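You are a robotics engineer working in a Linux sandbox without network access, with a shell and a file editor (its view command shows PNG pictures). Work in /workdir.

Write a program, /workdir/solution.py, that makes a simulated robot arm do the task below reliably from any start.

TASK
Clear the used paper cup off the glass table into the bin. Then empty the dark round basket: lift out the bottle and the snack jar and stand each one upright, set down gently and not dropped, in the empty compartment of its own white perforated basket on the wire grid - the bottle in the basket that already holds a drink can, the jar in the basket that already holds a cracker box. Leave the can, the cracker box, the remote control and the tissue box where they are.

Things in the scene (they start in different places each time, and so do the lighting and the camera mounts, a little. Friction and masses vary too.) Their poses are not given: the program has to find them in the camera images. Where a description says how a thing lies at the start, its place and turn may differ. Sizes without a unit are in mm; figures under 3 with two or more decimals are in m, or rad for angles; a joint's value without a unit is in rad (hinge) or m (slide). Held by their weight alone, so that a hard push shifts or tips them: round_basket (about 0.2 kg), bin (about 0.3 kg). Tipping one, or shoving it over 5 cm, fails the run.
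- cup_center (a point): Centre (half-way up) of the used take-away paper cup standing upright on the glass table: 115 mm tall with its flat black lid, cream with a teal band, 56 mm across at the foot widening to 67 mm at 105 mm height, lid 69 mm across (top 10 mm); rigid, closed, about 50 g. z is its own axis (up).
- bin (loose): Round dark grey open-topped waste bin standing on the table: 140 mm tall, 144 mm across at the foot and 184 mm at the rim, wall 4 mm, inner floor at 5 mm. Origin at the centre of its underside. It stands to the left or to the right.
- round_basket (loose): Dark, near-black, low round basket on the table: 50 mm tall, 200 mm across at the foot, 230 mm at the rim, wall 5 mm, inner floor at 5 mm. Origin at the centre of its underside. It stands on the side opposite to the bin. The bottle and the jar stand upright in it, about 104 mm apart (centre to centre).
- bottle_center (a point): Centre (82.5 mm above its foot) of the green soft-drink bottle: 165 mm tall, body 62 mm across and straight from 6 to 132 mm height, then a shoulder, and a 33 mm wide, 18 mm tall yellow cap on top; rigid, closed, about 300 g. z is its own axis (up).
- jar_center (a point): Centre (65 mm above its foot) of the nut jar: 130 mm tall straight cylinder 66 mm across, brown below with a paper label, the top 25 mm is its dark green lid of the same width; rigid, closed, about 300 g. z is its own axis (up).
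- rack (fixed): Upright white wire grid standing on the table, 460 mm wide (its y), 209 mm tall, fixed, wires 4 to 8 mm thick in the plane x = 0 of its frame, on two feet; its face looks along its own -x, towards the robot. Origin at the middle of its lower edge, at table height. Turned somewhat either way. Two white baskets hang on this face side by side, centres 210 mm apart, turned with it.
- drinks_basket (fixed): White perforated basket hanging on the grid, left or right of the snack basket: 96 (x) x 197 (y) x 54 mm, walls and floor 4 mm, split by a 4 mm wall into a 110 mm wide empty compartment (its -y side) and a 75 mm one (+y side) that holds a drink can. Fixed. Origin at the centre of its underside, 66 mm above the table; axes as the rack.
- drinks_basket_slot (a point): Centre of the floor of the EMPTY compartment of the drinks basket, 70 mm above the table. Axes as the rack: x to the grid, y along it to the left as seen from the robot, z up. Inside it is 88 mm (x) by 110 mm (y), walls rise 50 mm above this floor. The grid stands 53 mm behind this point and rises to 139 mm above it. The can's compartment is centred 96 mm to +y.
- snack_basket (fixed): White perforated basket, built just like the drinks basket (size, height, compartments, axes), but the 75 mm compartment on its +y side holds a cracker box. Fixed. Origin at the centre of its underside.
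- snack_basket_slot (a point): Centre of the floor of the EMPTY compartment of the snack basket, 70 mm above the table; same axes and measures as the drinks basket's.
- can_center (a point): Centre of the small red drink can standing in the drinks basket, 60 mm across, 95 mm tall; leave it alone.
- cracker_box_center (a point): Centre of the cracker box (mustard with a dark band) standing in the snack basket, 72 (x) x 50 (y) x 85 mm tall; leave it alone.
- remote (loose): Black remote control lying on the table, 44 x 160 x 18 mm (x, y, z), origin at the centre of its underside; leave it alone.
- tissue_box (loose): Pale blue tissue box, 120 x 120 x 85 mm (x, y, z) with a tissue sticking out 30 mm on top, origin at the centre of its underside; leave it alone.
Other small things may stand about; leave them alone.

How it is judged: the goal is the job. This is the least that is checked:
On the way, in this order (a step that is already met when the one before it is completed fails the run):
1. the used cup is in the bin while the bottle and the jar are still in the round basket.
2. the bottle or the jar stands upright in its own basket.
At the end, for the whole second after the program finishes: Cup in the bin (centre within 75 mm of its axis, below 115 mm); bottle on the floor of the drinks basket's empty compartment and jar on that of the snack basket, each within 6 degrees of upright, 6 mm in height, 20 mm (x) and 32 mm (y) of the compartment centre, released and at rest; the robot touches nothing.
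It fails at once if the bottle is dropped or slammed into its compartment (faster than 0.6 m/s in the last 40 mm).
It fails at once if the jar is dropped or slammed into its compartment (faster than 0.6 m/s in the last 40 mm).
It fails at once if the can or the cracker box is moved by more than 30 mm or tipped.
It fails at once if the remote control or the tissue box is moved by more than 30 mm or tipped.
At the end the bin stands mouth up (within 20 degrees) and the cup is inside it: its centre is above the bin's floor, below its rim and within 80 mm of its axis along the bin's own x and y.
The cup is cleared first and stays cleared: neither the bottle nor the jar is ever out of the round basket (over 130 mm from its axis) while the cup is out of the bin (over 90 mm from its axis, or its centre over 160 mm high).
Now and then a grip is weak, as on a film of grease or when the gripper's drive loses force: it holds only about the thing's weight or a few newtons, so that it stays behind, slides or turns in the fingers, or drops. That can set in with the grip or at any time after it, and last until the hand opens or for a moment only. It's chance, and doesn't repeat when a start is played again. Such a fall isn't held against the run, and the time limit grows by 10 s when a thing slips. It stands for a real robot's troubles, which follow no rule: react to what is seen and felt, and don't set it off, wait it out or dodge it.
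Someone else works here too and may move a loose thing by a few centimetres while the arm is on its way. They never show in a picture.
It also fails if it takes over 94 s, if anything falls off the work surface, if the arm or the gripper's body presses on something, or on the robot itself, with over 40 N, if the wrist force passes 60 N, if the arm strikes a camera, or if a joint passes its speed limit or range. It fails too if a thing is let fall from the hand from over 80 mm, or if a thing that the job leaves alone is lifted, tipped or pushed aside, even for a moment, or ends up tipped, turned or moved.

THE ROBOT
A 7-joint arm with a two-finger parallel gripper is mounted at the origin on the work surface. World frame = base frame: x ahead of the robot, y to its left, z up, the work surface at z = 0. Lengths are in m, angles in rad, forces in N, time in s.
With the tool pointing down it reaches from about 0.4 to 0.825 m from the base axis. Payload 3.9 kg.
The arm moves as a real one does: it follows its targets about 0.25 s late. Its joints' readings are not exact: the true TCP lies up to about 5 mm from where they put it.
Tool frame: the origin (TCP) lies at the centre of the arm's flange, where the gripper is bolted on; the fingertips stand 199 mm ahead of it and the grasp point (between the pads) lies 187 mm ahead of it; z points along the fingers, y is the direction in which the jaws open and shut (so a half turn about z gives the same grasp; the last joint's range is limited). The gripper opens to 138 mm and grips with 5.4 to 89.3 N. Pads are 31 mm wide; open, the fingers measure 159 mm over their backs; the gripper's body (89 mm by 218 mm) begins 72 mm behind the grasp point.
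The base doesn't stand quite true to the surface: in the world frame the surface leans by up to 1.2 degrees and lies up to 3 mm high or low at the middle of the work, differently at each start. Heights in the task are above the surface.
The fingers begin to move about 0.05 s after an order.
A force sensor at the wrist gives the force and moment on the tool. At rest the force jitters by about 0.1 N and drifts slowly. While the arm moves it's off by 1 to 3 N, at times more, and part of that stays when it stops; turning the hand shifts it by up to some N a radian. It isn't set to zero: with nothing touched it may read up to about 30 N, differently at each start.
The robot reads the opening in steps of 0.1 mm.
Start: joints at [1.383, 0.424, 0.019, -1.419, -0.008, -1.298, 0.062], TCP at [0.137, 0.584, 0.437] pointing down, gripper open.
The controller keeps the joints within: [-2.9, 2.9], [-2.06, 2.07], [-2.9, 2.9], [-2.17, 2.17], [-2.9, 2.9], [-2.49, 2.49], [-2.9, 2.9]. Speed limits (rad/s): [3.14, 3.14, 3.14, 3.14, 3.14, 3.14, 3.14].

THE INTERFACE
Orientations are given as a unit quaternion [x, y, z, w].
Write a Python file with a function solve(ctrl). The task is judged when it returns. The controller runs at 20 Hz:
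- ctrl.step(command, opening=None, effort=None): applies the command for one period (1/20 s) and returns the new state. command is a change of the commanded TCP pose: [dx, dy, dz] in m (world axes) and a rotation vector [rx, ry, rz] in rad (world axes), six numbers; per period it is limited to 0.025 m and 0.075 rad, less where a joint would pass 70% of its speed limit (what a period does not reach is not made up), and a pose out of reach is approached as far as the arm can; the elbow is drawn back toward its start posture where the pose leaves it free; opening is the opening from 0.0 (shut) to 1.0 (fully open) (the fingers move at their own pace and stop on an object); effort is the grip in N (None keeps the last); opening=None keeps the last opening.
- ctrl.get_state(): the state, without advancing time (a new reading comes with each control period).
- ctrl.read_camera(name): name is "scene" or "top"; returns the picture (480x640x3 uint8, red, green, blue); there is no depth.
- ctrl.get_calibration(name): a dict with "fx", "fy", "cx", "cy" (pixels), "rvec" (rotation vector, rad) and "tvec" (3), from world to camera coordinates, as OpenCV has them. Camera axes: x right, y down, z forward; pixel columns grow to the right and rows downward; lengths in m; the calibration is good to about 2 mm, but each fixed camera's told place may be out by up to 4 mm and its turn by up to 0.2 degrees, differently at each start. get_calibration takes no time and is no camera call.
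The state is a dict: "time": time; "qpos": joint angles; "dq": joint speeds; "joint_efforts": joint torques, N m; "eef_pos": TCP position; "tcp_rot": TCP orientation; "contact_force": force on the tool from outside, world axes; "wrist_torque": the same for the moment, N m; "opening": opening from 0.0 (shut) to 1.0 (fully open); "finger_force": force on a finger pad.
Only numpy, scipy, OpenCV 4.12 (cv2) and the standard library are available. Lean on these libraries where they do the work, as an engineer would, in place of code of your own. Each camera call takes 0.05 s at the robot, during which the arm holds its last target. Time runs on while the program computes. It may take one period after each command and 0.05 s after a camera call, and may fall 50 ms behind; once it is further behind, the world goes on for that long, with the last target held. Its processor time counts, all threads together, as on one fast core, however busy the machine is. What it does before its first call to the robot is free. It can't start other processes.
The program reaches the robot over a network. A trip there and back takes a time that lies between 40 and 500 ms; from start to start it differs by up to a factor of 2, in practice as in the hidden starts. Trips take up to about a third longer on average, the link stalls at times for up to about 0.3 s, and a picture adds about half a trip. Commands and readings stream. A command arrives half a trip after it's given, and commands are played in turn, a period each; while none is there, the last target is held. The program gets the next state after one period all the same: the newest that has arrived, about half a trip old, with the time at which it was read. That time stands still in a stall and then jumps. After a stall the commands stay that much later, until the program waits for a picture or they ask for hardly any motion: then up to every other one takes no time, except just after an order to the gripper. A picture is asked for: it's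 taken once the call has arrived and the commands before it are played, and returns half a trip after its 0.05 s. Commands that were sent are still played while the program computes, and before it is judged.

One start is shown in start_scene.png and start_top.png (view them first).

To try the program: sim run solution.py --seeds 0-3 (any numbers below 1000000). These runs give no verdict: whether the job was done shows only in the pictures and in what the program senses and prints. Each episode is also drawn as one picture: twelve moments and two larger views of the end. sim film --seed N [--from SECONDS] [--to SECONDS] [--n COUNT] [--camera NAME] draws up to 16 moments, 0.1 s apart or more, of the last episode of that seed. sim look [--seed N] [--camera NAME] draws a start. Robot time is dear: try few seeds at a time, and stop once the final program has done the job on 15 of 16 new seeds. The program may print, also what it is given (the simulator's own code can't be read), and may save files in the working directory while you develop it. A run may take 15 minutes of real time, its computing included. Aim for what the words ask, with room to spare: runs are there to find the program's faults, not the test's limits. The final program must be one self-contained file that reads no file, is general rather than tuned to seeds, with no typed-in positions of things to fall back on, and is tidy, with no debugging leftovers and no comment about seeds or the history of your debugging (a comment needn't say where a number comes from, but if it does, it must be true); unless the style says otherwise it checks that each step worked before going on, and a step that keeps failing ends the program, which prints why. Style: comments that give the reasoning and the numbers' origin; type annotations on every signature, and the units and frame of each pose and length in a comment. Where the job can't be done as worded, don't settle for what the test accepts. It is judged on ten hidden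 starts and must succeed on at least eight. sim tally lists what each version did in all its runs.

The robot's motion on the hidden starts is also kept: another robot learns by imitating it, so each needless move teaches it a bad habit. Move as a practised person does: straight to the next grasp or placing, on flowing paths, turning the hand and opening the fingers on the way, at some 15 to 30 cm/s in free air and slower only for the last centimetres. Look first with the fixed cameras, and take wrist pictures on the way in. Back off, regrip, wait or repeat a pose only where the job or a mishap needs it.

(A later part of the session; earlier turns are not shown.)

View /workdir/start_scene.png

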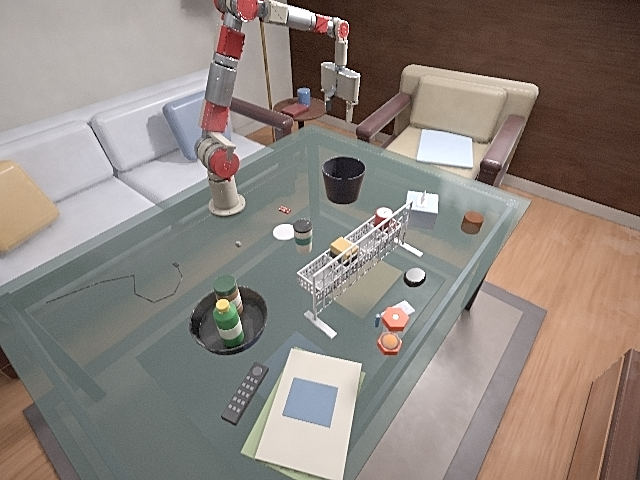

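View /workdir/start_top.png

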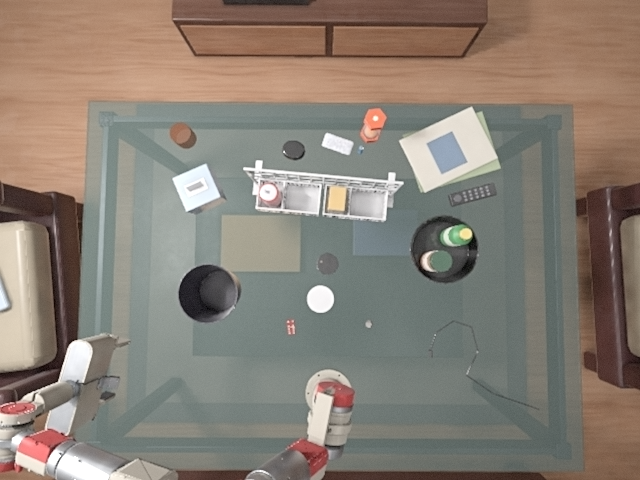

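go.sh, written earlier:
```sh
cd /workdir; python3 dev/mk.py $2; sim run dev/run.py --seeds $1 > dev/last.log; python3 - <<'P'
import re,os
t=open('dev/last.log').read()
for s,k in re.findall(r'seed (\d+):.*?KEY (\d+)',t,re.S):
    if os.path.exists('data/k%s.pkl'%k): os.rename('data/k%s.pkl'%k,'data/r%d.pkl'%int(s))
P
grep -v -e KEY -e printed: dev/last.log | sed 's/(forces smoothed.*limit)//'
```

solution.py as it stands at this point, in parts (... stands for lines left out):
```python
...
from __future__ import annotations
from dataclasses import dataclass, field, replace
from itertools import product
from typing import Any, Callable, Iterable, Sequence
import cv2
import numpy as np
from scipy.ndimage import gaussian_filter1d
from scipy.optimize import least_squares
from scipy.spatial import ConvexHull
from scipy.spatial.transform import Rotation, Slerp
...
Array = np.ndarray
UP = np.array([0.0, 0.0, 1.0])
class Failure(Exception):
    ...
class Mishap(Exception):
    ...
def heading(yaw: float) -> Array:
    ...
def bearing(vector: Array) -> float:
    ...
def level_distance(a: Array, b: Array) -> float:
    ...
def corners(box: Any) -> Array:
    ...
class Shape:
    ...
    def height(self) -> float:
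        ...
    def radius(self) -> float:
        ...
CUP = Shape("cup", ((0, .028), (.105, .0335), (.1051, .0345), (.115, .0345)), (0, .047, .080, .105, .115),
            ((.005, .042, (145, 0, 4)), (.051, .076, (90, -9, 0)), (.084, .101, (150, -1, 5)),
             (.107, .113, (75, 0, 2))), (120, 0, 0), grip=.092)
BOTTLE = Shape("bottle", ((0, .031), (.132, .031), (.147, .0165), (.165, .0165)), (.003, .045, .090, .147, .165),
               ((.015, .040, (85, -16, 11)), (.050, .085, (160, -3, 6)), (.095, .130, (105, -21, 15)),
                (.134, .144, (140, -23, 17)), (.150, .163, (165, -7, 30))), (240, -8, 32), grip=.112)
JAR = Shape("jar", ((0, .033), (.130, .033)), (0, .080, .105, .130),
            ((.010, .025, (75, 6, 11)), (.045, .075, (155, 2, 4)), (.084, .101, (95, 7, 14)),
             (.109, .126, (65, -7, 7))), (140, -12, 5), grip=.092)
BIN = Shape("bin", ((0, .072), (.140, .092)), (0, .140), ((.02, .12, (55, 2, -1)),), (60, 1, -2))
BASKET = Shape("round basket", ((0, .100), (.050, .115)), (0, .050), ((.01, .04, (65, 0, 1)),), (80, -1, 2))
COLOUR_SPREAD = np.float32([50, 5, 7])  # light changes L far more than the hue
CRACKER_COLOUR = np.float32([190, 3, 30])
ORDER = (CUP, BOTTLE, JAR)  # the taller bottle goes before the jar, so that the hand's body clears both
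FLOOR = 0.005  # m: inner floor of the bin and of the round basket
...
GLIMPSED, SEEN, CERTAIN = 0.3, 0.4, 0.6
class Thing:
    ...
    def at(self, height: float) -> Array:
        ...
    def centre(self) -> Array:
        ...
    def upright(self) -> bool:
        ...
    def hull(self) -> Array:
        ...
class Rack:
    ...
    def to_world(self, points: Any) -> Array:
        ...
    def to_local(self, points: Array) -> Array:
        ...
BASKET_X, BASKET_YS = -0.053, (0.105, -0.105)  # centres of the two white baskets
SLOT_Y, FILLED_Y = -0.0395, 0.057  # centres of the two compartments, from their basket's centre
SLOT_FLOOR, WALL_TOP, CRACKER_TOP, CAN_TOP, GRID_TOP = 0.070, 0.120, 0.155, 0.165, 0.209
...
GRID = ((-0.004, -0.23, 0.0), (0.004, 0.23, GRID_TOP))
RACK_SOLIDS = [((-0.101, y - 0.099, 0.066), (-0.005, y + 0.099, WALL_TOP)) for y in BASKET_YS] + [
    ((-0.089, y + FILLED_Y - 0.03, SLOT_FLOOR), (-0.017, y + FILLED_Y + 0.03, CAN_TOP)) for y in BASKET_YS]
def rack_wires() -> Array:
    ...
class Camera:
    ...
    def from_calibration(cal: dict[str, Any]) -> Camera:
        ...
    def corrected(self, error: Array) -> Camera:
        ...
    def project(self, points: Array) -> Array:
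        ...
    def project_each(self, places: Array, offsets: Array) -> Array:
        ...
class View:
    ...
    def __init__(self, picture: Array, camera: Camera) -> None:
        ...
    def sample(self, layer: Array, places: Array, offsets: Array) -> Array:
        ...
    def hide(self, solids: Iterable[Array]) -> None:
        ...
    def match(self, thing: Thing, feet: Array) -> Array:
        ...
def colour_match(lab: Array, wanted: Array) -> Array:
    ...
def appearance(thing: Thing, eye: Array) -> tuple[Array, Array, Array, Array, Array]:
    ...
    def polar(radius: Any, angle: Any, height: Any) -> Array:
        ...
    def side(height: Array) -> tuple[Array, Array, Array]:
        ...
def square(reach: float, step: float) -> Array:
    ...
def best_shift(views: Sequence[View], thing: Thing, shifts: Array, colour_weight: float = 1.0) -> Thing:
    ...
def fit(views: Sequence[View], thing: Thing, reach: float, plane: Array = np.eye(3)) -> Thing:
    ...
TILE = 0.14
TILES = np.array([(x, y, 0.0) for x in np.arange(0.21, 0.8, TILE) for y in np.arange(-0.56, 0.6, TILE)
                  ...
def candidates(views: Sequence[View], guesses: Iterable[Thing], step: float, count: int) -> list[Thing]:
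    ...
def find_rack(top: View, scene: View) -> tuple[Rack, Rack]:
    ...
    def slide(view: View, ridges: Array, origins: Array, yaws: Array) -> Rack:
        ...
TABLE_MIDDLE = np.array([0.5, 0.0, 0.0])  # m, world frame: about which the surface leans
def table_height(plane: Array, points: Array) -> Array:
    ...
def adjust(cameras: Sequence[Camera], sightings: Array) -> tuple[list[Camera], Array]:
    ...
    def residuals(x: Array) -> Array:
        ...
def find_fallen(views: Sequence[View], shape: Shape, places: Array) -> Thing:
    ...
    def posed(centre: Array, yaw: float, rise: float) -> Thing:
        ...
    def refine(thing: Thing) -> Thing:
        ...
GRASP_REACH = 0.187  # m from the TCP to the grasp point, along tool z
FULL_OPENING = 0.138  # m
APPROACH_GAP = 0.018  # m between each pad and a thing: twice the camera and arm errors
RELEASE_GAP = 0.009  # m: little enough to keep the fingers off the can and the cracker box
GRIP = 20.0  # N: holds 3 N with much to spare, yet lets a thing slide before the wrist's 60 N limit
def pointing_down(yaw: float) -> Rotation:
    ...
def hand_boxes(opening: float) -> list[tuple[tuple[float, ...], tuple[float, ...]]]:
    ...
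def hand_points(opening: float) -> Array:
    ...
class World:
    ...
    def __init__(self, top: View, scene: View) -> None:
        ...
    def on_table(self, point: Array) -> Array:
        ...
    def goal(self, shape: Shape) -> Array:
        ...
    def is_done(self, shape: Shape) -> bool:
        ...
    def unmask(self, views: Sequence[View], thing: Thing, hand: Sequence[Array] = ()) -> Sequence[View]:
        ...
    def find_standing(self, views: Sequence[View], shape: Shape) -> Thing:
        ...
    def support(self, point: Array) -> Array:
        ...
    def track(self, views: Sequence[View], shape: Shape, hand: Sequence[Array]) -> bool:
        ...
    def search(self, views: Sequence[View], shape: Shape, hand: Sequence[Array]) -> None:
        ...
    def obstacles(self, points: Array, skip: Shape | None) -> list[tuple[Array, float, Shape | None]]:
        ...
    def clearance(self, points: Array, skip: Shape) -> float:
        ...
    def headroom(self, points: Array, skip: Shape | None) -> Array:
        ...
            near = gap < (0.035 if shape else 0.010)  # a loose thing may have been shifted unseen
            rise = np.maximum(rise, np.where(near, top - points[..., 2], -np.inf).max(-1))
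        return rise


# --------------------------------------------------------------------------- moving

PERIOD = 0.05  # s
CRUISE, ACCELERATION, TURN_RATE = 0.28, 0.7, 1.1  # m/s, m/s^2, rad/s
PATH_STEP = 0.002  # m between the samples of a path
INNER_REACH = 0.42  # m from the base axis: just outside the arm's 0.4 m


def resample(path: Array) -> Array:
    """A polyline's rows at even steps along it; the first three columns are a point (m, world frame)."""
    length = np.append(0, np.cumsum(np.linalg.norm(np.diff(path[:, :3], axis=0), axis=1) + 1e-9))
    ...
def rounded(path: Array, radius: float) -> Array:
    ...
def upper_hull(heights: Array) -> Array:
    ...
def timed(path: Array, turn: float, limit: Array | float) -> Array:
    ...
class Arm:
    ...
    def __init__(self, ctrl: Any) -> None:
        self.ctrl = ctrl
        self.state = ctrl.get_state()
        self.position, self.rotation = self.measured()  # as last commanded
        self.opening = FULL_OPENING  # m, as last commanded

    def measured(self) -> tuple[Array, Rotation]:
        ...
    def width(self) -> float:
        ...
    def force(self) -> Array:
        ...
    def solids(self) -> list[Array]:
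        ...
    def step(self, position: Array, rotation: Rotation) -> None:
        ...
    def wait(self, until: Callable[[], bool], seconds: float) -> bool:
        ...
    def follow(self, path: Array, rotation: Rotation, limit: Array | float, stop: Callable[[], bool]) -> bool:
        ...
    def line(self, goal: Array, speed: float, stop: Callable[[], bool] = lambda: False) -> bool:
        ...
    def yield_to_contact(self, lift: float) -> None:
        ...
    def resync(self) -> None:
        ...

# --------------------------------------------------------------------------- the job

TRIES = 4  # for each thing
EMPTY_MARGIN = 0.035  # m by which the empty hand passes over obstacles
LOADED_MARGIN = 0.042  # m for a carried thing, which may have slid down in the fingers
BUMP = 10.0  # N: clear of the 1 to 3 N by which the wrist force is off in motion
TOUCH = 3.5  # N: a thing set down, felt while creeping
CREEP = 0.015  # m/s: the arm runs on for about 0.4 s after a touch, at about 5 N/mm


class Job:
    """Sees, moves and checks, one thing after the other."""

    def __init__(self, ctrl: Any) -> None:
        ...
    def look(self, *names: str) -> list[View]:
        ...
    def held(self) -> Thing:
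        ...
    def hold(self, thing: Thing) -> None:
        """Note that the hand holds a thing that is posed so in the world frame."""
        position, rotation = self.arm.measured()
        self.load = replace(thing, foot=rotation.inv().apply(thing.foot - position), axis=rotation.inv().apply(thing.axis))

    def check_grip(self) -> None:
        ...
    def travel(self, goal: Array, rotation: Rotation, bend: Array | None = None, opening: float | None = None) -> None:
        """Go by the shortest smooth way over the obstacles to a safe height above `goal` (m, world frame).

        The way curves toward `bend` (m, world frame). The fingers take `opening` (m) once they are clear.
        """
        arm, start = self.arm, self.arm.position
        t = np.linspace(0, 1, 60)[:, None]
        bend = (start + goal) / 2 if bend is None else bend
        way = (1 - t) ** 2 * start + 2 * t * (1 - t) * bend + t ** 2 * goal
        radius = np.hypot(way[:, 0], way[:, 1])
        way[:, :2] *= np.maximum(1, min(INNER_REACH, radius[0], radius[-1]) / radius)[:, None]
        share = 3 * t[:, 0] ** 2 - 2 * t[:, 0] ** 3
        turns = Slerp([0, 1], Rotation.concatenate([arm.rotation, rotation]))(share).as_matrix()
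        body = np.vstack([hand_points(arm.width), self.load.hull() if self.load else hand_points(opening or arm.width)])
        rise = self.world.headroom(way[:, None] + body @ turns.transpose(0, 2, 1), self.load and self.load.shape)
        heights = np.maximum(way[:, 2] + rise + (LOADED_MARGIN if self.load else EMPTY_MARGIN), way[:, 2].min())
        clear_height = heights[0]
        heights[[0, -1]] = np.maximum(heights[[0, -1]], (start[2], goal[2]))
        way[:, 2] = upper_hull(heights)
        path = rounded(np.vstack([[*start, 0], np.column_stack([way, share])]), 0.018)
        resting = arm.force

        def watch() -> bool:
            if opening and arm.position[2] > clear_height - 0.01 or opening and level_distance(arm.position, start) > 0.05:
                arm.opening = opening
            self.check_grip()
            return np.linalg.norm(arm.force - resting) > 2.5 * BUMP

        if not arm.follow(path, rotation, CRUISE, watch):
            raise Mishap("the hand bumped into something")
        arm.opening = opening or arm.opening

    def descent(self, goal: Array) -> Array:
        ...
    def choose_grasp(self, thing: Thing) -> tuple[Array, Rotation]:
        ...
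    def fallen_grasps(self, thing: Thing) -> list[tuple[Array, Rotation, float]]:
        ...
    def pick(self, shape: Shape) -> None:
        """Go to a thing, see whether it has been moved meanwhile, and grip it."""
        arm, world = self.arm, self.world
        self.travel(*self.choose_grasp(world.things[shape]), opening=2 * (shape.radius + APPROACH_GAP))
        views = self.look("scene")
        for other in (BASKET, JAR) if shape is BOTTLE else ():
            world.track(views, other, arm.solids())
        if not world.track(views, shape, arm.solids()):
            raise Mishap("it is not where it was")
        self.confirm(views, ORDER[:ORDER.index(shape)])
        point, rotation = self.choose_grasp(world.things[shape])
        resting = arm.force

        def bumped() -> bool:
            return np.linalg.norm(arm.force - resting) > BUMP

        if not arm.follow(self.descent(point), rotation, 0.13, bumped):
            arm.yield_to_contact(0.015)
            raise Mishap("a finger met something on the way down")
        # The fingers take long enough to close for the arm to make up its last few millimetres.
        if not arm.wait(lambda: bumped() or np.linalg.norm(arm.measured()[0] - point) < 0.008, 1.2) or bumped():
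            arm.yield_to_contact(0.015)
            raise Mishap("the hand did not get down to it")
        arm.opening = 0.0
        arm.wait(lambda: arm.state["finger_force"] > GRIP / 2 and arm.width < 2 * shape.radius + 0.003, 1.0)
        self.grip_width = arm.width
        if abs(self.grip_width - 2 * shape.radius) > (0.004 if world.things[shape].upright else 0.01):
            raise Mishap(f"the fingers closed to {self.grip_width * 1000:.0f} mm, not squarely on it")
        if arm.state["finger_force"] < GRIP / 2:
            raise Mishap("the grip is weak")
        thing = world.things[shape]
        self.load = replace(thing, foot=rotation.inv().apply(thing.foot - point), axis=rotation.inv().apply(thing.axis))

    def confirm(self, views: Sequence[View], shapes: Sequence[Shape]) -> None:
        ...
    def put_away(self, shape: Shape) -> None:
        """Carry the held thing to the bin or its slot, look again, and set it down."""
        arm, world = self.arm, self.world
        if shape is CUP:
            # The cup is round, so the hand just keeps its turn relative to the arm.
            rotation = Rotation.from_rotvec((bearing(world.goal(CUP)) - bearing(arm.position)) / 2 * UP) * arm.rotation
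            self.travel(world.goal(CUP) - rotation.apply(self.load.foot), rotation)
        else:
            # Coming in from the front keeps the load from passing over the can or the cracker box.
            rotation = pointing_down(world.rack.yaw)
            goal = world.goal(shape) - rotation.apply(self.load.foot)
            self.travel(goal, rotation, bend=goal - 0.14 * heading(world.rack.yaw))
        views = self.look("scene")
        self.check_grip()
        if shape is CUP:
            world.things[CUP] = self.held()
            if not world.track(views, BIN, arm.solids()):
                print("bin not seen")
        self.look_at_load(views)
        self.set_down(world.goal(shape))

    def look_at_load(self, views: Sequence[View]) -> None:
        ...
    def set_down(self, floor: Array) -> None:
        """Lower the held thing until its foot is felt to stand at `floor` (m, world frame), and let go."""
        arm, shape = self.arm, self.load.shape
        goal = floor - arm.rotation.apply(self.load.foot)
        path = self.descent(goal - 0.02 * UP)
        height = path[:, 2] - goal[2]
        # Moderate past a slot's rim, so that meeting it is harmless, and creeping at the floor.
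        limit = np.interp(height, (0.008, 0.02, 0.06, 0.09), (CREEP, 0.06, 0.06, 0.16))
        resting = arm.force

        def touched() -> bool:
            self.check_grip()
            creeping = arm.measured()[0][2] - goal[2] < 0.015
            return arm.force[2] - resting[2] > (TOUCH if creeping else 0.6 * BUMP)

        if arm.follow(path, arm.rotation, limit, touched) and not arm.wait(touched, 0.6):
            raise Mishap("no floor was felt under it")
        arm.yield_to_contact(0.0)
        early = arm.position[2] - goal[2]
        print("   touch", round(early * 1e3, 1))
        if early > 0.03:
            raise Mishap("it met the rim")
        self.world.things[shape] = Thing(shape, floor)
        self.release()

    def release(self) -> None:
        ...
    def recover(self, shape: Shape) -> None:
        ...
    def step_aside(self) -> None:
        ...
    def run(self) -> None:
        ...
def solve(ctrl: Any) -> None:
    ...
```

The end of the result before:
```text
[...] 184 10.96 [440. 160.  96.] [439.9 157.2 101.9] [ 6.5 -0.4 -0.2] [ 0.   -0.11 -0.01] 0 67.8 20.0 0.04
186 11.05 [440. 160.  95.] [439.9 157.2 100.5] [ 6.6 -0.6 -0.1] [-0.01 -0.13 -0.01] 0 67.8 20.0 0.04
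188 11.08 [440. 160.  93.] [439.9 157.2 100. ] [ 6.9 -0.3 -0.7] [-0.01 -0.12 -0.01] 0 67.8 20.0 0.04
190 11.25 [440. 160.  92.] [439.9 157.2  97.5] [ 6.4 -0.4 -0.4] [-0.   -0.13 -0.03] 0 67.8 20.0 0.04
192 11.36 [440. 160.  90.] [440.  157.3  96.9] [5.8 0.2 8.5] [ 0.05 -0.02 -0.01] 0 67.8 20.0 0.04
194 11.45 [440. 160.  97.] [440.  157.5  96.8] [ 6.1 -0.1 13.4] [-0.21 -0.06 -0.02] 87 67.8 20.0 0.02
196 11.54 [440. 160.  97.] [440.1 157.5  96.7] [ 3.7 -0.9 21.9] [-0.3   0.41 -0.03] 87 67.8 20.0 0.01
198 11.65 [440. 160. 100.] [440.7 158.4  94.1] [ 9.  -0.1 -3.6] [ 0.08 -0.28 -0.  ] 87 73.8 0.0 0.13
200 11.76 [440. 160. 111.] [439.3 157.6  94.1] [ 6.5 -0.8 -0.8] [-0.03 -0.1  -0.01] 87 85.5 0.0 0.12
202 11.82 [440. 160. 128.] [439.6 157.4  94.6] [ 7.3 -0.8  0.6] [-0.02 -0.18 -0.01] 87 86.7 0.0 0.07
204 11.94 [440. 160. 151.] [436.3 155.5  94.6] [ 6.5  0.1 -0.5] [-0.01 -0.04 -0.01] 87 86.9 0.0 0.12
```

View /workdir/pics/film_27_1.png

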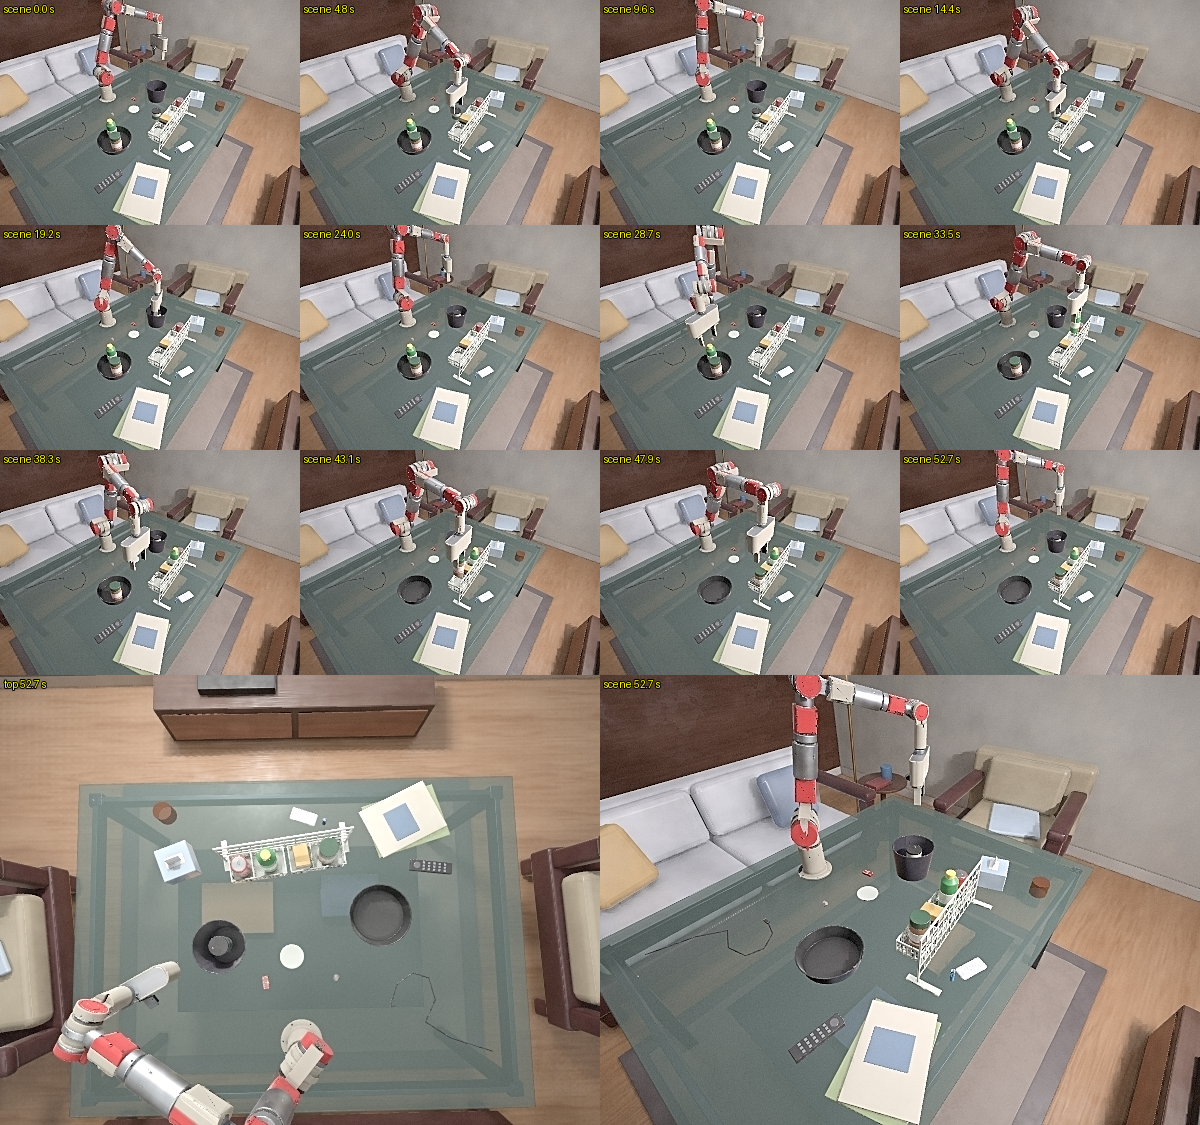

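```bash
cd /workdir; cat > dev/a1.py <<'E'
import sys;sys.path.insert(0,'/workdir')
from solution import *
import pickle
for i in range(0,20,2):
    s=pickle.load(open(f'data/s{i}.pkl','rb'))['state'];print(i,(s['eef_pos']*1e3).round(1),s['qpos'].round(3))
g=lambda s:s['eef_pos']+Rotation.from_quat(s['tcp_rot']).apply([0,0,.187])
ims=[]
for i in range(4):
    d=pickle.load(open(f'data/r{i}.pkl','rb'));print(i,(d['L'][0][2]['eef_pos']*1e3).round(1))
    w=World(*[View(d['P'][k][1],Camera.from_calibration(d['cal'][n])) for k,n in enumerate(('top','scene'))])
    if i>=2:
        t=(3.8,3.4)[i-2];s=min((l[2] for l in d['L']),key=lambda s:abs(s['time']-t));print('dist',g(s)-w.things[CUP].centre)
    row=[]
    for n,im,st,j in d['P'][2:]:
        if n=='scene' and 20<st['opening']*138<75:
            sh=CUP if st['opening']*138>67 else JAR if st['opening']*138>63.5 else BOTTLE
            t=Thing(sh,g(st)-sh.grip*UP);c=w.cameras['scene'];u=c.project(t.centre).astype(int)
            print(sh.name,st['time'],(g(st)-d['L'][j-1][3]).round(4),(g(d['L'][j+4][2])-d['L'][j-1][3]).round(4))
            b=cv2.resize(im[...,::-1],None,fx=4,fy=4,interpolation=2)
            for p in c.project(t.foot+appearance(t,c.eye)[0]): cv2.circle(b,(int(p[0]*4+2),int(p[1]*4+2)),1,(255,0,255),-1)
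            row.append(b[(u[1]-50)*4:(u[1]+40)*4,(u[0]-45)*4:(u[0]+45)*4])
    ims.append(np.vstack(row))
cv2.imwrite('dev/o.png',np.hstack(ims))
E
python3 dev/a1.py
```

View /workdir/dev/o.png

```text
0 [132.1 587.7 430.7] [ 1.385  0.434  0.026 -1.42  -0.003 -1.295  0.059]
2 [135.6 586.9 430.7] [ 1.379  0.434  0.026 -1.42  -0.004 -1.295  0.065]
4 [129.9 585.9 436.6] [ 1.388  0.424  0.026 -1.42  -0.003 -1.299  0.059]
6 [130.2 586.4 436.7] [ 1.388  0.424  0.026 -1.42  -0.004 -1.295  0.064]
8 [130.3 588.3 430.9] [ 1.388  0.434  0.027 -1.42  -0.003 -1.294  0.059]
10 [130.6 586.4 436.7] [ 1.387  0.424  0.026 -1.42  -0.004 -1.295  0.062]
12 [136.4 586.8 430.8] [ 1.378  0.434  0.026 -1.42  -0.004 -1.295  0.065]
14 [136.1 584.4 436.7] [ 1.378  0.424  0.026 -1.42  -0.004 -1.299  0.064]
16 [130.7 588.  430.7] [ 1.387  0.434  0.026 -1.42  -0.003 -1.295  0.066]
18 [136.5 586.7 430.8] [ 1.378  0.434  0.026 -1.42  -0.004 -1.295  0.064]
0 [132.2 588.  430.9]
cup 18.35 [-0.0021  0.0024  0.0019] [0.0006 0.0016 0.0004]
bottle 30.0917 [-0.0077 -0.0053  0.0003] [-0.0005 -0.0005  0.0002]
jar 40.1417 [-0.0107 -0.0049  0.0039] [-0.0012 -0.002   0.0015]
1 [130.6 588.4 430.9]
cup 16.3083 [ 0.0075 -0.0059  0.0026] [ 0.0012 -0.0004  0.0012]
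bottle 33.1583 [-0.0089  0.004   0.008 ] [0.0021 0.0059 0.0061]
jar 43.1583 [-0.0046  0.0079  0.0086] [0.0031 0.0056 0.0063]
2 [135.7 587.2 430.9]
dist [-0.06621996  0.098854    0.12504051]
cup 8.5917 [-0.0024  0.0007  0.0084] [-0.0013 -0.0048  0.0069]
bottle 20.6583 [-0.0078 -0.0116  0.0117] [ 0.0019 -0.0068  0.0083]
jar 30.95 [-0.0025 -0.0097  0.0086] [ 0.0032 -0.0012  0.007 ]
3 [136.2 585.2 436.8]
dist [-0.10303335  0.20353506  0.15515691]
cup 8.2083 [ 0.0031 -0.0081  0.0013] [ 0.0007 -0.0026  0.0006]
bottle 19.5 [-0.0068 -0.0024  0.0017] [-0.0002 -0.0021  0.0009]
jar 29.0417 [-0.009  -0.0023  0.0059] [-0.0006 -0.0007  0.0011]
```

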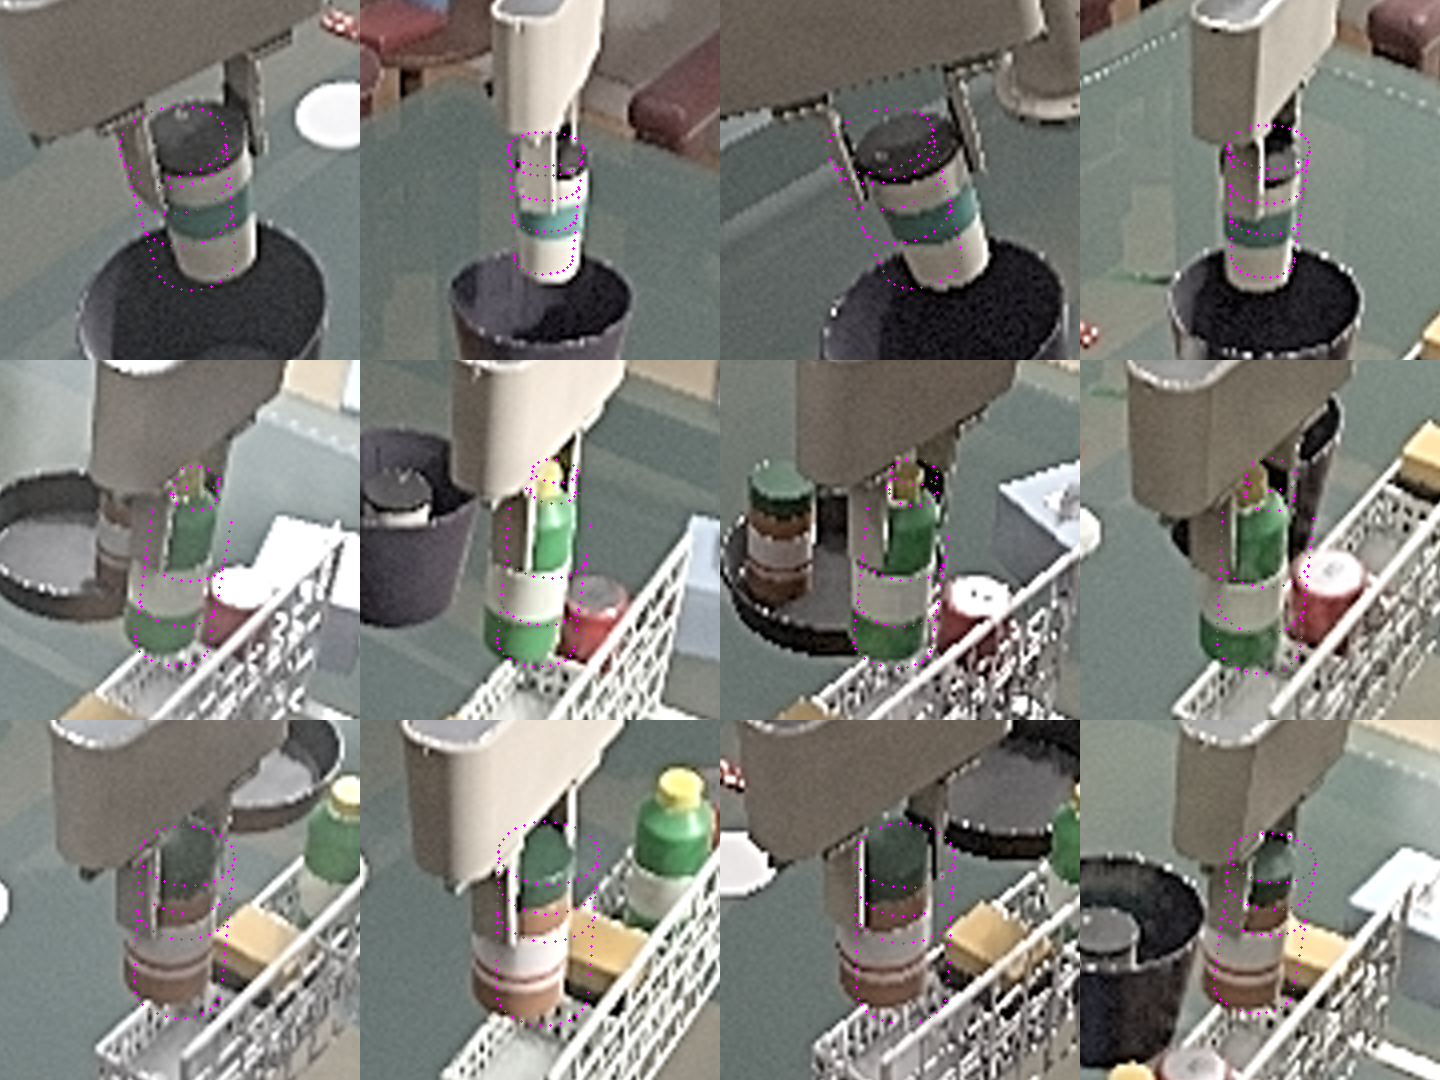

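```bash
cd /workdir; cat > dev/ed.py <<'E'
class Ed:
    def __init__(s): s.t=open('/workdir/solution.py').read()
    def r(s,a,b):
        assert s.t.count(a)==1,(s.t.count(a),a); s.t=s.t.replace(a,b)
    def cut(s,a,b,new):
        i=s.t.index(a);j=s.t.index(b,i);s.t=s.t[:i]+new+s.t[j:]
    def w(s): open('/workdir/solution.py','w').write(s.t)
E
cd dev; python3 - <<'E'
from ed import *
e=Ed()
e.r('''        self.position, self.rotation = self.measured()  # as last commanded
''','''        # Commands add to the commanded pose. That starts as the task states it, whereas joint
        # friction holds the first reading up to 9 mm away.
        self.position = START_TCP - GRASP_REACH * UP  # as last commanded
        self.rotation = pointing_down(bearing(self.measured()[1].apply([1, 0, 0])))
''')
e.r('''PERIOD = 0.05  # s
''','''PERIOD = 0.05  # s
START_TCP = np.array([0.137, 0.584, 0.437])  # m, world frame
''')
e.r('''        resting = arm.force

        def watch() -> bool:
''','''        resting = arm.force

        def watch() -> bool:
            nonlocal resting
            if np.linalg.norm(arm.measured()[0] - start) < 0.012:
                resting = arm.force  # the hand may still be pressing on what it gripped or set down
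''')
e.r('''        if not arm.wait(lambda: bumped() or np.linalg.norm(arm.measured()[0] - point) < 0.008, 1.2) or bumped():''','''        if not arm.wait(lambda: bumped() or np.linalg.norm(arm.measured()[0] - point) < 0.015, 1.2) or bumped():''')
e.r('''        thing = world.things[shape]
        self.load = replace(thing, foot=rotation.inv().apply(thing.foot - point), axis=rotation.inv().apply(thing.axis))
''','''        self.hold(world.things[shape])
''')
e.r('''        self.load = replace(thing, foot=rotation.inv().apply(thing.foot - position), axis=rotation.inv().apply(thing.axis))
''','''        foot, axis = rotation.inv().apply([thing.foot - position, thing.axis]) * [1, 0, 1]  # the jaws centre it in y
        self.load = replace(thing, foot=foot, axis=axis / np.linalg.norm(axis))
''')
e.r('''        views = self.look("scene")
        self.check_grip()
''','''            arm.wait(lambda: False, 0.25)  # the arm's lag: the load must be still for its picture
        views = self.look("scene")
        self.check_grip()
''')
e.r('''        self.look_at_load(views)
        self.set_down(world.goal(shape))
''','''            arm.follow(self.descent(world.goal(CUP) + 0.012 * UP - arm.rotation.apply(self.load.foot)), arm.rotation, 0.18, lambda: False)
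            arm.wait(lambda: False, 0.2)
            world.things[CUP] = Thing(CUP, world.goal(CUP))
            self.release()
            return
        self.look_at_load(views)
        self.set_down(world.goal(shape))
''')
e.r('''        arm.yield_to_contact(0.0)
''','''        arm.opening = 2 * (shape.radius + RELEASE_GAP)
        arm.yield_to_contact(0.0)
''')
e.r("CREEP = 0.015","CREEP = 0.012");e.r("TOUCH = 3.5","TOUCH = 2.5")
e.w()
E
cd ..; time bash dev/go.sh 4-11
```

```text
seed 4: ran (37.89 s, 0.57 s of it while the program computed)
  peaks : {'wrist_N': 16.33, 'joint_speed': 0.22}
       confirm cup 0.5 [-1.3  2.   0. ]
       load 0.44 [-8.   0.  -4.7]
       touch 0.4
       confirm cup 0.52 [-0.7  2.   0. ]
       confirm bottle 0.44 [0.  0.7 0. ]
       load 0.43 [-7.3  0.  -6. ]
       touch 1.0
       confirm cup 0.52 [-1.3  2.   0. ]
       confirm bottle 0.45 [0. 0. 0.]
       confirm jar 0.49 [-2.  -0.7  0. ]
    Done.
    T 32.1
       final cup 0.74 [-3.3  6. ]   final bottle 0.6 [0. 0.]   final jar 0.68 [ 0.  -3.3]
seed 5: ran (39.31 s, 0.64 s of it while the program computed)
  peaks : {'wrist_N': 16.4, 'joint_speed': 0.2}
       confirm cup 0.42 [-4.   7.3  0. ]
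       load 0.48 [-0.7 -0.  -2.7]
       touch 4.3
       confirm cup 0.42 [-3.4  6.7  0. ]
       confirm bottle 0.45 [0. 2. 0.]
       load 0.42 [1.3 0.1 2. ]
       touch 0.2
       confirm cup 0.05 [-27.4  29.4   0. ]
       confirm bottle 0.44 [ 5.3 -2.   0. ]
       confirm jar 0.55 [ 2.7 -1.3  0. ]
    Done.
    T 33.1
       final cup 0.67 [-1.3 -0.6]   final bottle 0.62 [ 5.1 -3.6]   final jar 0.65 [ 1.1 -3.4]
seed 6: ran (37.93 s, 0.59 s of it while the program computed)
  peaks : {'wrist_N': 17.26, 'joint_speed': 0.2}
       confirm cup 0.55 [1.4 3.3 0. ]
       load 0.42 [-6.7 -0.5 -1.3]
       touch -1.6
       confirm cup 0.55 [2.  2.7 0. ]
       confirm bottle 0.4 [-1.4 -1.3  0. ]
       load 0.42 [-6.6 -0.5 -3.3]
       touch -2.6
       confirm cup 0.55 [0. 4. 0.]
       confirm bottle 0.37 [-1.3 -2.7  0. ]
       confirm jar 0.42 [ 2.7 -4.   0. ]
    Done.
    T 32.4
       final cup 0.72 [0.5 6.7]   final bottle 0.59 [0.1 0.7]   final jar 0.58 [ 2.9 -4.9]
seed 7: ran (37.49 s, 0.66 s of it while the program computed)
  peaks : {'wrist_N': 19.42, 'joint_speed': 0.2}
       track bin True [-7.  6.  0.] 0.73
       confirm cup 0.41 [-10.7  18.7   0. ]
       load 0.44 [-2.7  0.4 -6. ]
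       touch 7.0
       confirm cup 0.41 [-10.7  18.7   0. ]
       confirm bottle 0.44 [0. 2. 0.]
       load 0.43 [-3.4  0.5 -4. ]
       touch 2.1
       confirm cup 0.05 [29.4  9.4  0. ]
       confirm bottle 0.43 [0.  1.3 0. ]
       confirm jar 0.52 [-0.7 -2.   0. ]
    Done.
    T 31.7
       final cup 0.69 [-6.4  2.4]   final bottle 0.57 [ 1.7 -2.5]   final jar 0.63 [-4.1  0.7]
seed 8: ran (38.76 s, 0.61 s of it while the program computed)
  peaks : {'wrist_N': 18.02, 'joint_speed': 0.21}; upsets: ['cup was moved 16 mm at 4.1 s']
       track cup True [9. 9. 0.] 0.48
       track jar False [0. 0. 0.] 0.5
       confirm cup 0.55 [-4.   6.7  0. ]
       load 0.44 [-13.2   1.9  -5.3]
       touch -1.6
       confirm cup 0.55 [-4.   6.7  0. ]
       confirm bottle 0.39 [-6.7 -2.   0. ]
       load 0.46 [-15.2   2.2 -10.7]
       touch 4.0
       confirm cup 0.55 [-4.7  6.7  0. ]
       confirm bottle 0.4 [-6. -2.  0.]
       confirm jar 0.5 [-5.3  0.7  0. ]
    Done.
    T 33.1
       final cup 0.59 [-5.3  4. ]   final bottle 0.61 [-1.1 -1.5]   final jar 0.64 [ 1.9 -3.8]
seed 9: ran (35.91 s, 0.62 s of it while the program computed)
  peaks : {'wrist_N': 17.22, 'joint_speed': 0.23}; upsets: ['cup was moved 22 mm at 3.8 s']
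       track cup True [-17.  -9.   0.] 0.63
       track bin True [-3.  7.  0.] 0.66
       confirm cup 0.48 [ 5.3 -2.   0. ]
       load 0.44 [-2.7 -0.3  0.6]
       touch -1.1
       confirm cup 0.48 [ 5.3 -2.   0. ]
       confirm bottle 0.46 [-1.3 -0.7  0. ]
       load 0.36 [-3.3 -0.4  1.3]
       touch -2.2
       confirm cup 0.41 [ 4.7 -2.   0. ]
       confirm bottle 0.48 [-1.3 -0.7  0. ]
       confirm jar 0.49 [ 5.3 -5.3  0. ]
    Done.
    T 30.7
       final cup 0.76 [ 1.4 -4.9]   final bottle 0.58 [ 2.3 -3.6]   final jar 0.59 [ 5.6 -4.1]
seed 10: ran (45.35 s, 6.16 s of it while the program computed)
  peaks : {'wrist_N': 7.21, 'joint_speed': 0.22}
       track bottle False [0. 0. 0.] 0.43
    14.6 s, bottle: it is not where it was
       track bottle False [0. 0. 0.] 0.43
    21.3 s, bottle: it is not where it was
       track bottle False [0. 0. 0.] 0.43
    28.6 s, bottle: it is not where it was
       track bottle False [0. 0. 0.] 0.43
    36.5 s, bottle: it is not where it was
    Stopped: the bottle was not put away in 4 tries.
    T 41.5
       final cup 0.63 [0.  4.7]   final bottle 0.23 [-18.7 -40. ]   final jar 0.25 [-20.   29.3]
seed 11: ran (40.12 s, 0.7 s of it while the program computed)
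  peaks : {'wrist_N': 14.53, 'joint_speed': 0.19}
       confirm cup 0.54 [ 2.  -2.7  0. ]
       load 0.52 [-5.3  0.2 -4.7]
       touch -1.7
       confirm cup 0.55 [ 2.7 -2.7  0. ]
       confirm bottle 0.46 [ 2.7 -8.7  0. ]
       load 0.43 [-10.7   0.4  -8.7]
       touch -0.4
       confirm cup 0.55 [ 2. -2.  0.]
       confirm bottle 0.45 [ 2.7 -8.   0. ]
       confirm jar 0.52 [ 1.3 -3.3  0. ]
    Done.
    T 34.3
       final cup 0.7 [1.  7.3]   final bottle 0.6 [-0.8  1.3]   final jar 0.61 [-3.4  3.2]
seed 4 drawn, picture: /workdir/pics/film_35_4.png
seed 5 drawn, picture: /workdir/pics/film_35_5.png
seed 6 drawn, picture: /workdir/pics/film_35_6.png
seed 7 drawn, picture: /workdir/pics/film_35_7.png
seed 8 drawn, picture: /workdir/pics/film_35_8.png
seed 9 drawn, picture: /workdir/pics/film_35_9.png
seed 10 drawn, picture: /workdir/pics/film_35_10.png
seed 11 drawn, picture: /workdir/pics/film_35_11.png
8 run

real	1m59.316s
user	0m0.077s
sys	0m0.036s
```

```bash
cd /workdir; cat > dev/a2.py <<'E'
import sys;sys.path.insert(0,'/workdir')
from solution import *
import pickle
g=lambda s:s['eef_pos']+Rotation.from_quat(s['tcp_rot']).apply([0,0,.187])
ims=[]
for i in (10,8,6,11):
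    d=pickle.load(open(f'data/r{i}.pkl','rb'))
    w=World(*[View(d['P'][k][1],Camera.from_calibration(d['cal'][n])) for k,n in enumerate(('top','scene'))])
    row=[];t=w.things[BOTTLE];c=w.cameras['scene'];u=c.project(t.centre).astype(int)
    for k in(1,4):
        n,im,st,j=d['P'][k];v=View(im,c);q=Rotation.from_quat(st['tcp_rot']);hand=[g(st)+q.apply(corners(b)) for b in hand_boxes(st['opening']*.138)]
        w.unmask([v],t,hand);f=fit([v],t,.06);print(i,k,v.match(t,t.foot[None]).ravel(),f.foot-t.foot,v.match(t,f.foot[None]).ravel())
        b=cv2.resize(im[...,::-1],None,fx=5,fy=5,interpolation=2)
        for cc in cv2.findContours(np.uint8(1-cv2.resize(v.clear,None,fx=5,fy=5,interpolation=0)),0,1)[0]: cv2.polylines(b,[cc],True,(255,255,0))
        for p in c.project(t.foot+appearance(t,c.eye)[0]): cv2.circle(b,(int(p[0]*5+2),int(p[1]*5+2)),1,(255,0,255),-1)
        row.append(b[(u[1]-60)*5:(u[1]+35)*5,(u[0]-45)*5:(u[0]+45)*5])
    ims.append(np.vstack(row))
cv2.imwrite('dev/o.png',np.hstack(ims))
E
python3 dev/a2.py
```

View /workdir/dev/o.png

```text
10 1 [0.14287553 0.1550134 ] [-0.0006  0.0006  0.    ] [0.14579816 0.15499946]
10 4 [0.12804474 0.150565  ] [-0.0027  0.0047  0.    ] [0.1355033  0.15616536]
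8 1 [0.17608269 0.24103779] [ 0.     -0.0013  0.    ] [0.17715025 0.24451022]
8 4 [0.17313616 0.23484627] [ 0.     -0.0013  0.    ] [0.17466551 0.2390599 ]
6 1 [0.20748156 0.21264157] [-0.0013  0.0007  0.    ] [0.21014054 0.21149282]
6 4 [0.19253641 0.19755496] [-0.0013  0.      0.    ] [0.19660086 0.19857418]
11 1 [0.22509063 0.2659479 ] [-0.0007 -0.0026  0.    ] [0.23348148 0.2757171 ]
11 4 [0.21305461 0.26104476] [ 0.0007 -0.004   0.    ] [0.22154953 0.27988524]
```

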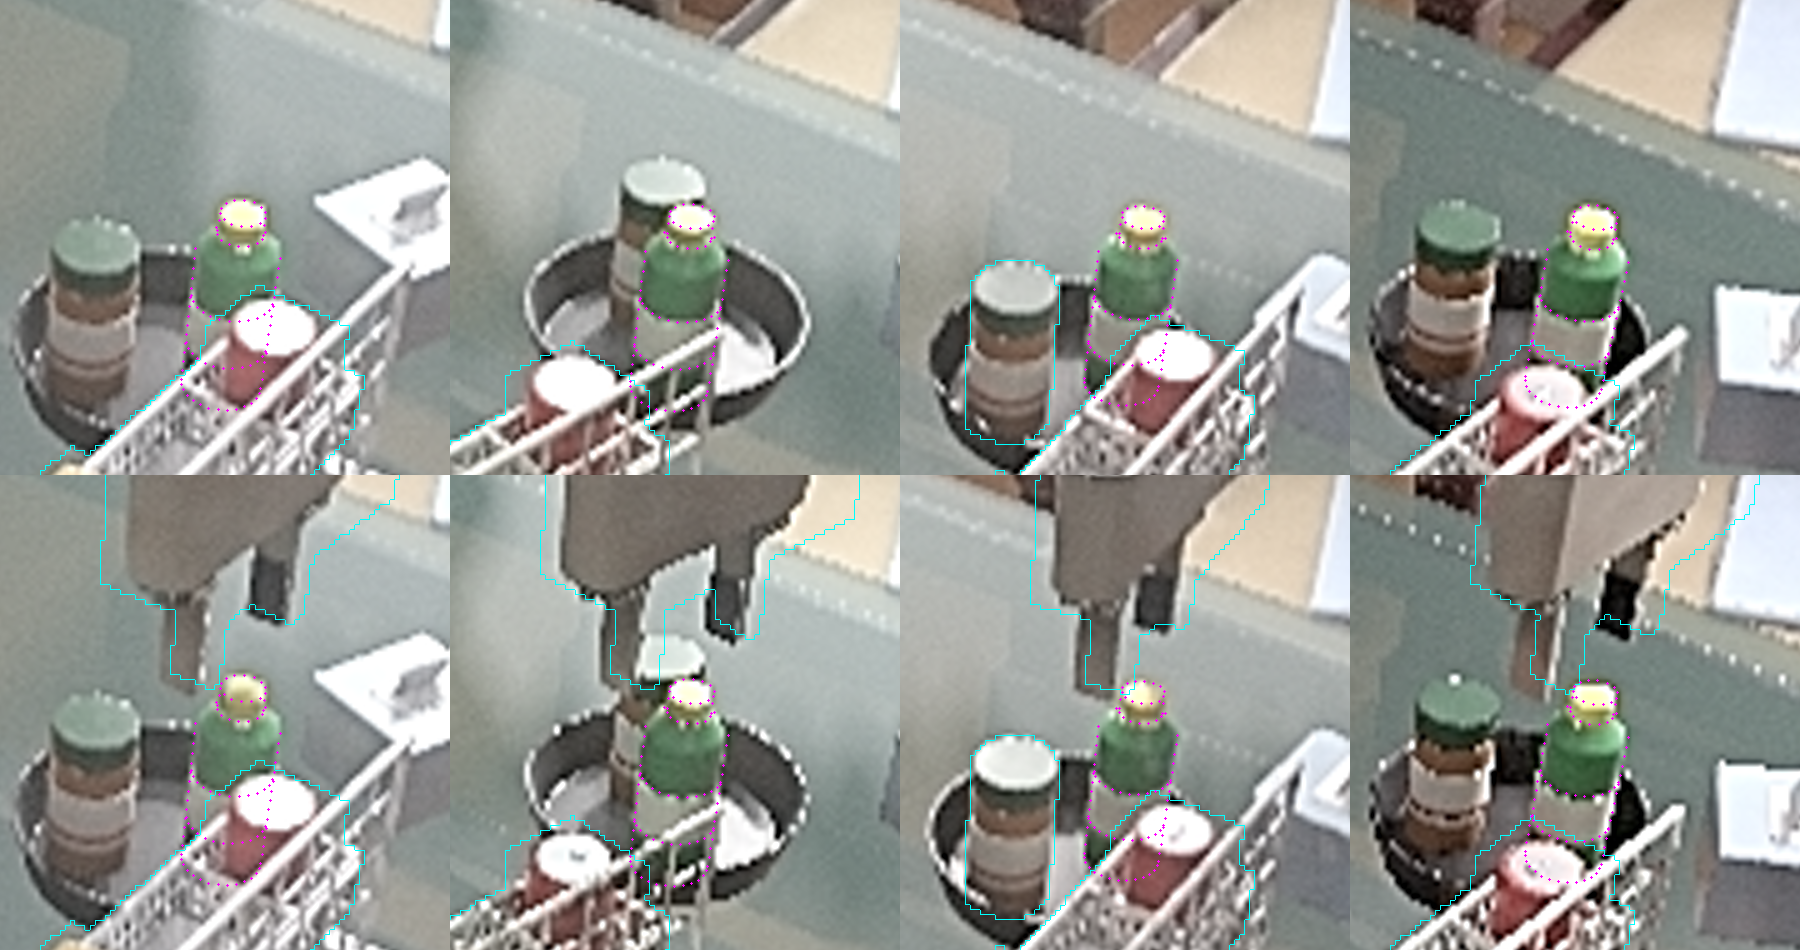

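```bash
cd /workdir; cat > dev/a3.py <<'E'
import sys;sys.path.insert(0,'/workdir')
from solution import *
import pickle
g=lambda s:s['eef_pos']+Rotation.from_quat(s['tcp_rot']).apply([0,0,.187])
for i in range(20):
    d=pickle.load(open(f'data/s{i}.pkl','rb'))
    V=[View(d[c],Camera.from_calibration(d[c+'_cal'])) for c in('top','scene')];w=World(*V);o=[]
    for sh in ORDER:
        t=Thing(sh,w.goal(sh));o.append(round(fit(w.unmask(V[1:],t),t,.012).score,2));o.append(round(fit(w.unmask(V,t),t,.024).score,2))
    print(i,'empty',o)
    T={2:3.8,3:3.4,8:4.1,9:3.8}
    if i in T:
        d=pickle.load(open(f'data/r{i}.pkl','rb'));s=min((l[2] for l in d['L']),key=lambda s:abs(s['time']-T[i]));v=g(s)-w.things[CUP].centre;print('  dist',v.round(3),np.linalg.norm(v),s['time'],'pic',d['P'][2][2]['time'])
d=pickle.load(open('data/r4.pkl','rb'));S=[l[2] for l in d['L']][::8]
def fk(q,x):
    r=Rotation.identity();p=np.array([0,0,x[0]]);L=[0,0,x[1],0,x[2],0,x[3]]
    for a,k,l,sg in zip(q,'zyzyzyz',L,(1,1,1,-1,1,-1,1)):
        r=r*Rotation.from_euler(k,a*sg);p=p+r.apply([0,0,l])
    return p
r=least_squares(lambda x:np.ravel([fk(s['qpos'],x)-s['eef_pos'] for s in S]),[.3,.4,.4,.15]);print(r.x,np.abs(r.fun).max())
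E
python3 dev/a3.py
```

```text
0 empty [0.24, 0.33, 0.12, 0.14, 0.2, 0.21]
1 empty [0.25, 0.36, 0.15, 0.14, 0.21, 0.19]
2 empty [0.19, 0.3, 0.12, 0.15, 0.2, 0.2]
  dist [-0.066  0.099  0.125] 0.17259119448498852 3.7917 pic 4.3167
3 empty [0.19, 0.34, 0.18, 0.16, 0.24, 0.21]
  dist [-0.103  0.204  0.155] 0.27588141890284 3.375 pic 4.3917
4 empty [0.22, 0.33, 0.14, 0.14, 0.24, 0.22]
5 empty [0.2, 0.35, 0.13, 0.13, 0.2, 0.21]
6 empty [0.19, 0.37, 0.17, 0.13, 0.22, 0.2]
7 empty [0.3, 0.37, 0.15, 0.14, 0.22, 0.22]
8 empty [0.22, 0.31, 0.16, 0.17, 0.27, 0.25]
  dist [-0.038  0.11   0.121] 0.16793733939136596 4.0833 pic 4.5833
9 empty [0.2, 0.34, 0.15, 0.14, 0.25, 0.22]
  dist [-0.043  0.067  0.132] 0.1538105915546747 3.775 pic 4.1583
10 empty [0.25, 0.31, 0.16, 0.15, 0.18, 0.2]
11 empty [0.17, 0.27, 0.14, 0.14, 0.25, 0.22]
12 empty [0.25, 0.35, 0.14, 0.14, 0.17, 0.23]
13 empty [0.22, 0.35, 0.15, 0.15, 0.21, 0.2]
14 empty [0.28, 0.37, 0.15, 0.15, 0.23, 0.22]
15 empty [0.18, 0.32, 0.14, 0.13, 0.23, 0.17]
16 empty [0.2, 0.31, 0.16, 0.14, 0.2, 0.21]
17 empty [0.18, 0.34, 0.19, 0.17, 0.22, 0.21]
18 empty [0.23, 0.38, 0.18, 0.15, 0.25, 0.22]
19 empty [0.2, 0.32, 0.17, 0.13, 0.21, 0.21]
[0.65372205 0.47950504 0.41107089 0.54032995] 0.041532032775072
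```

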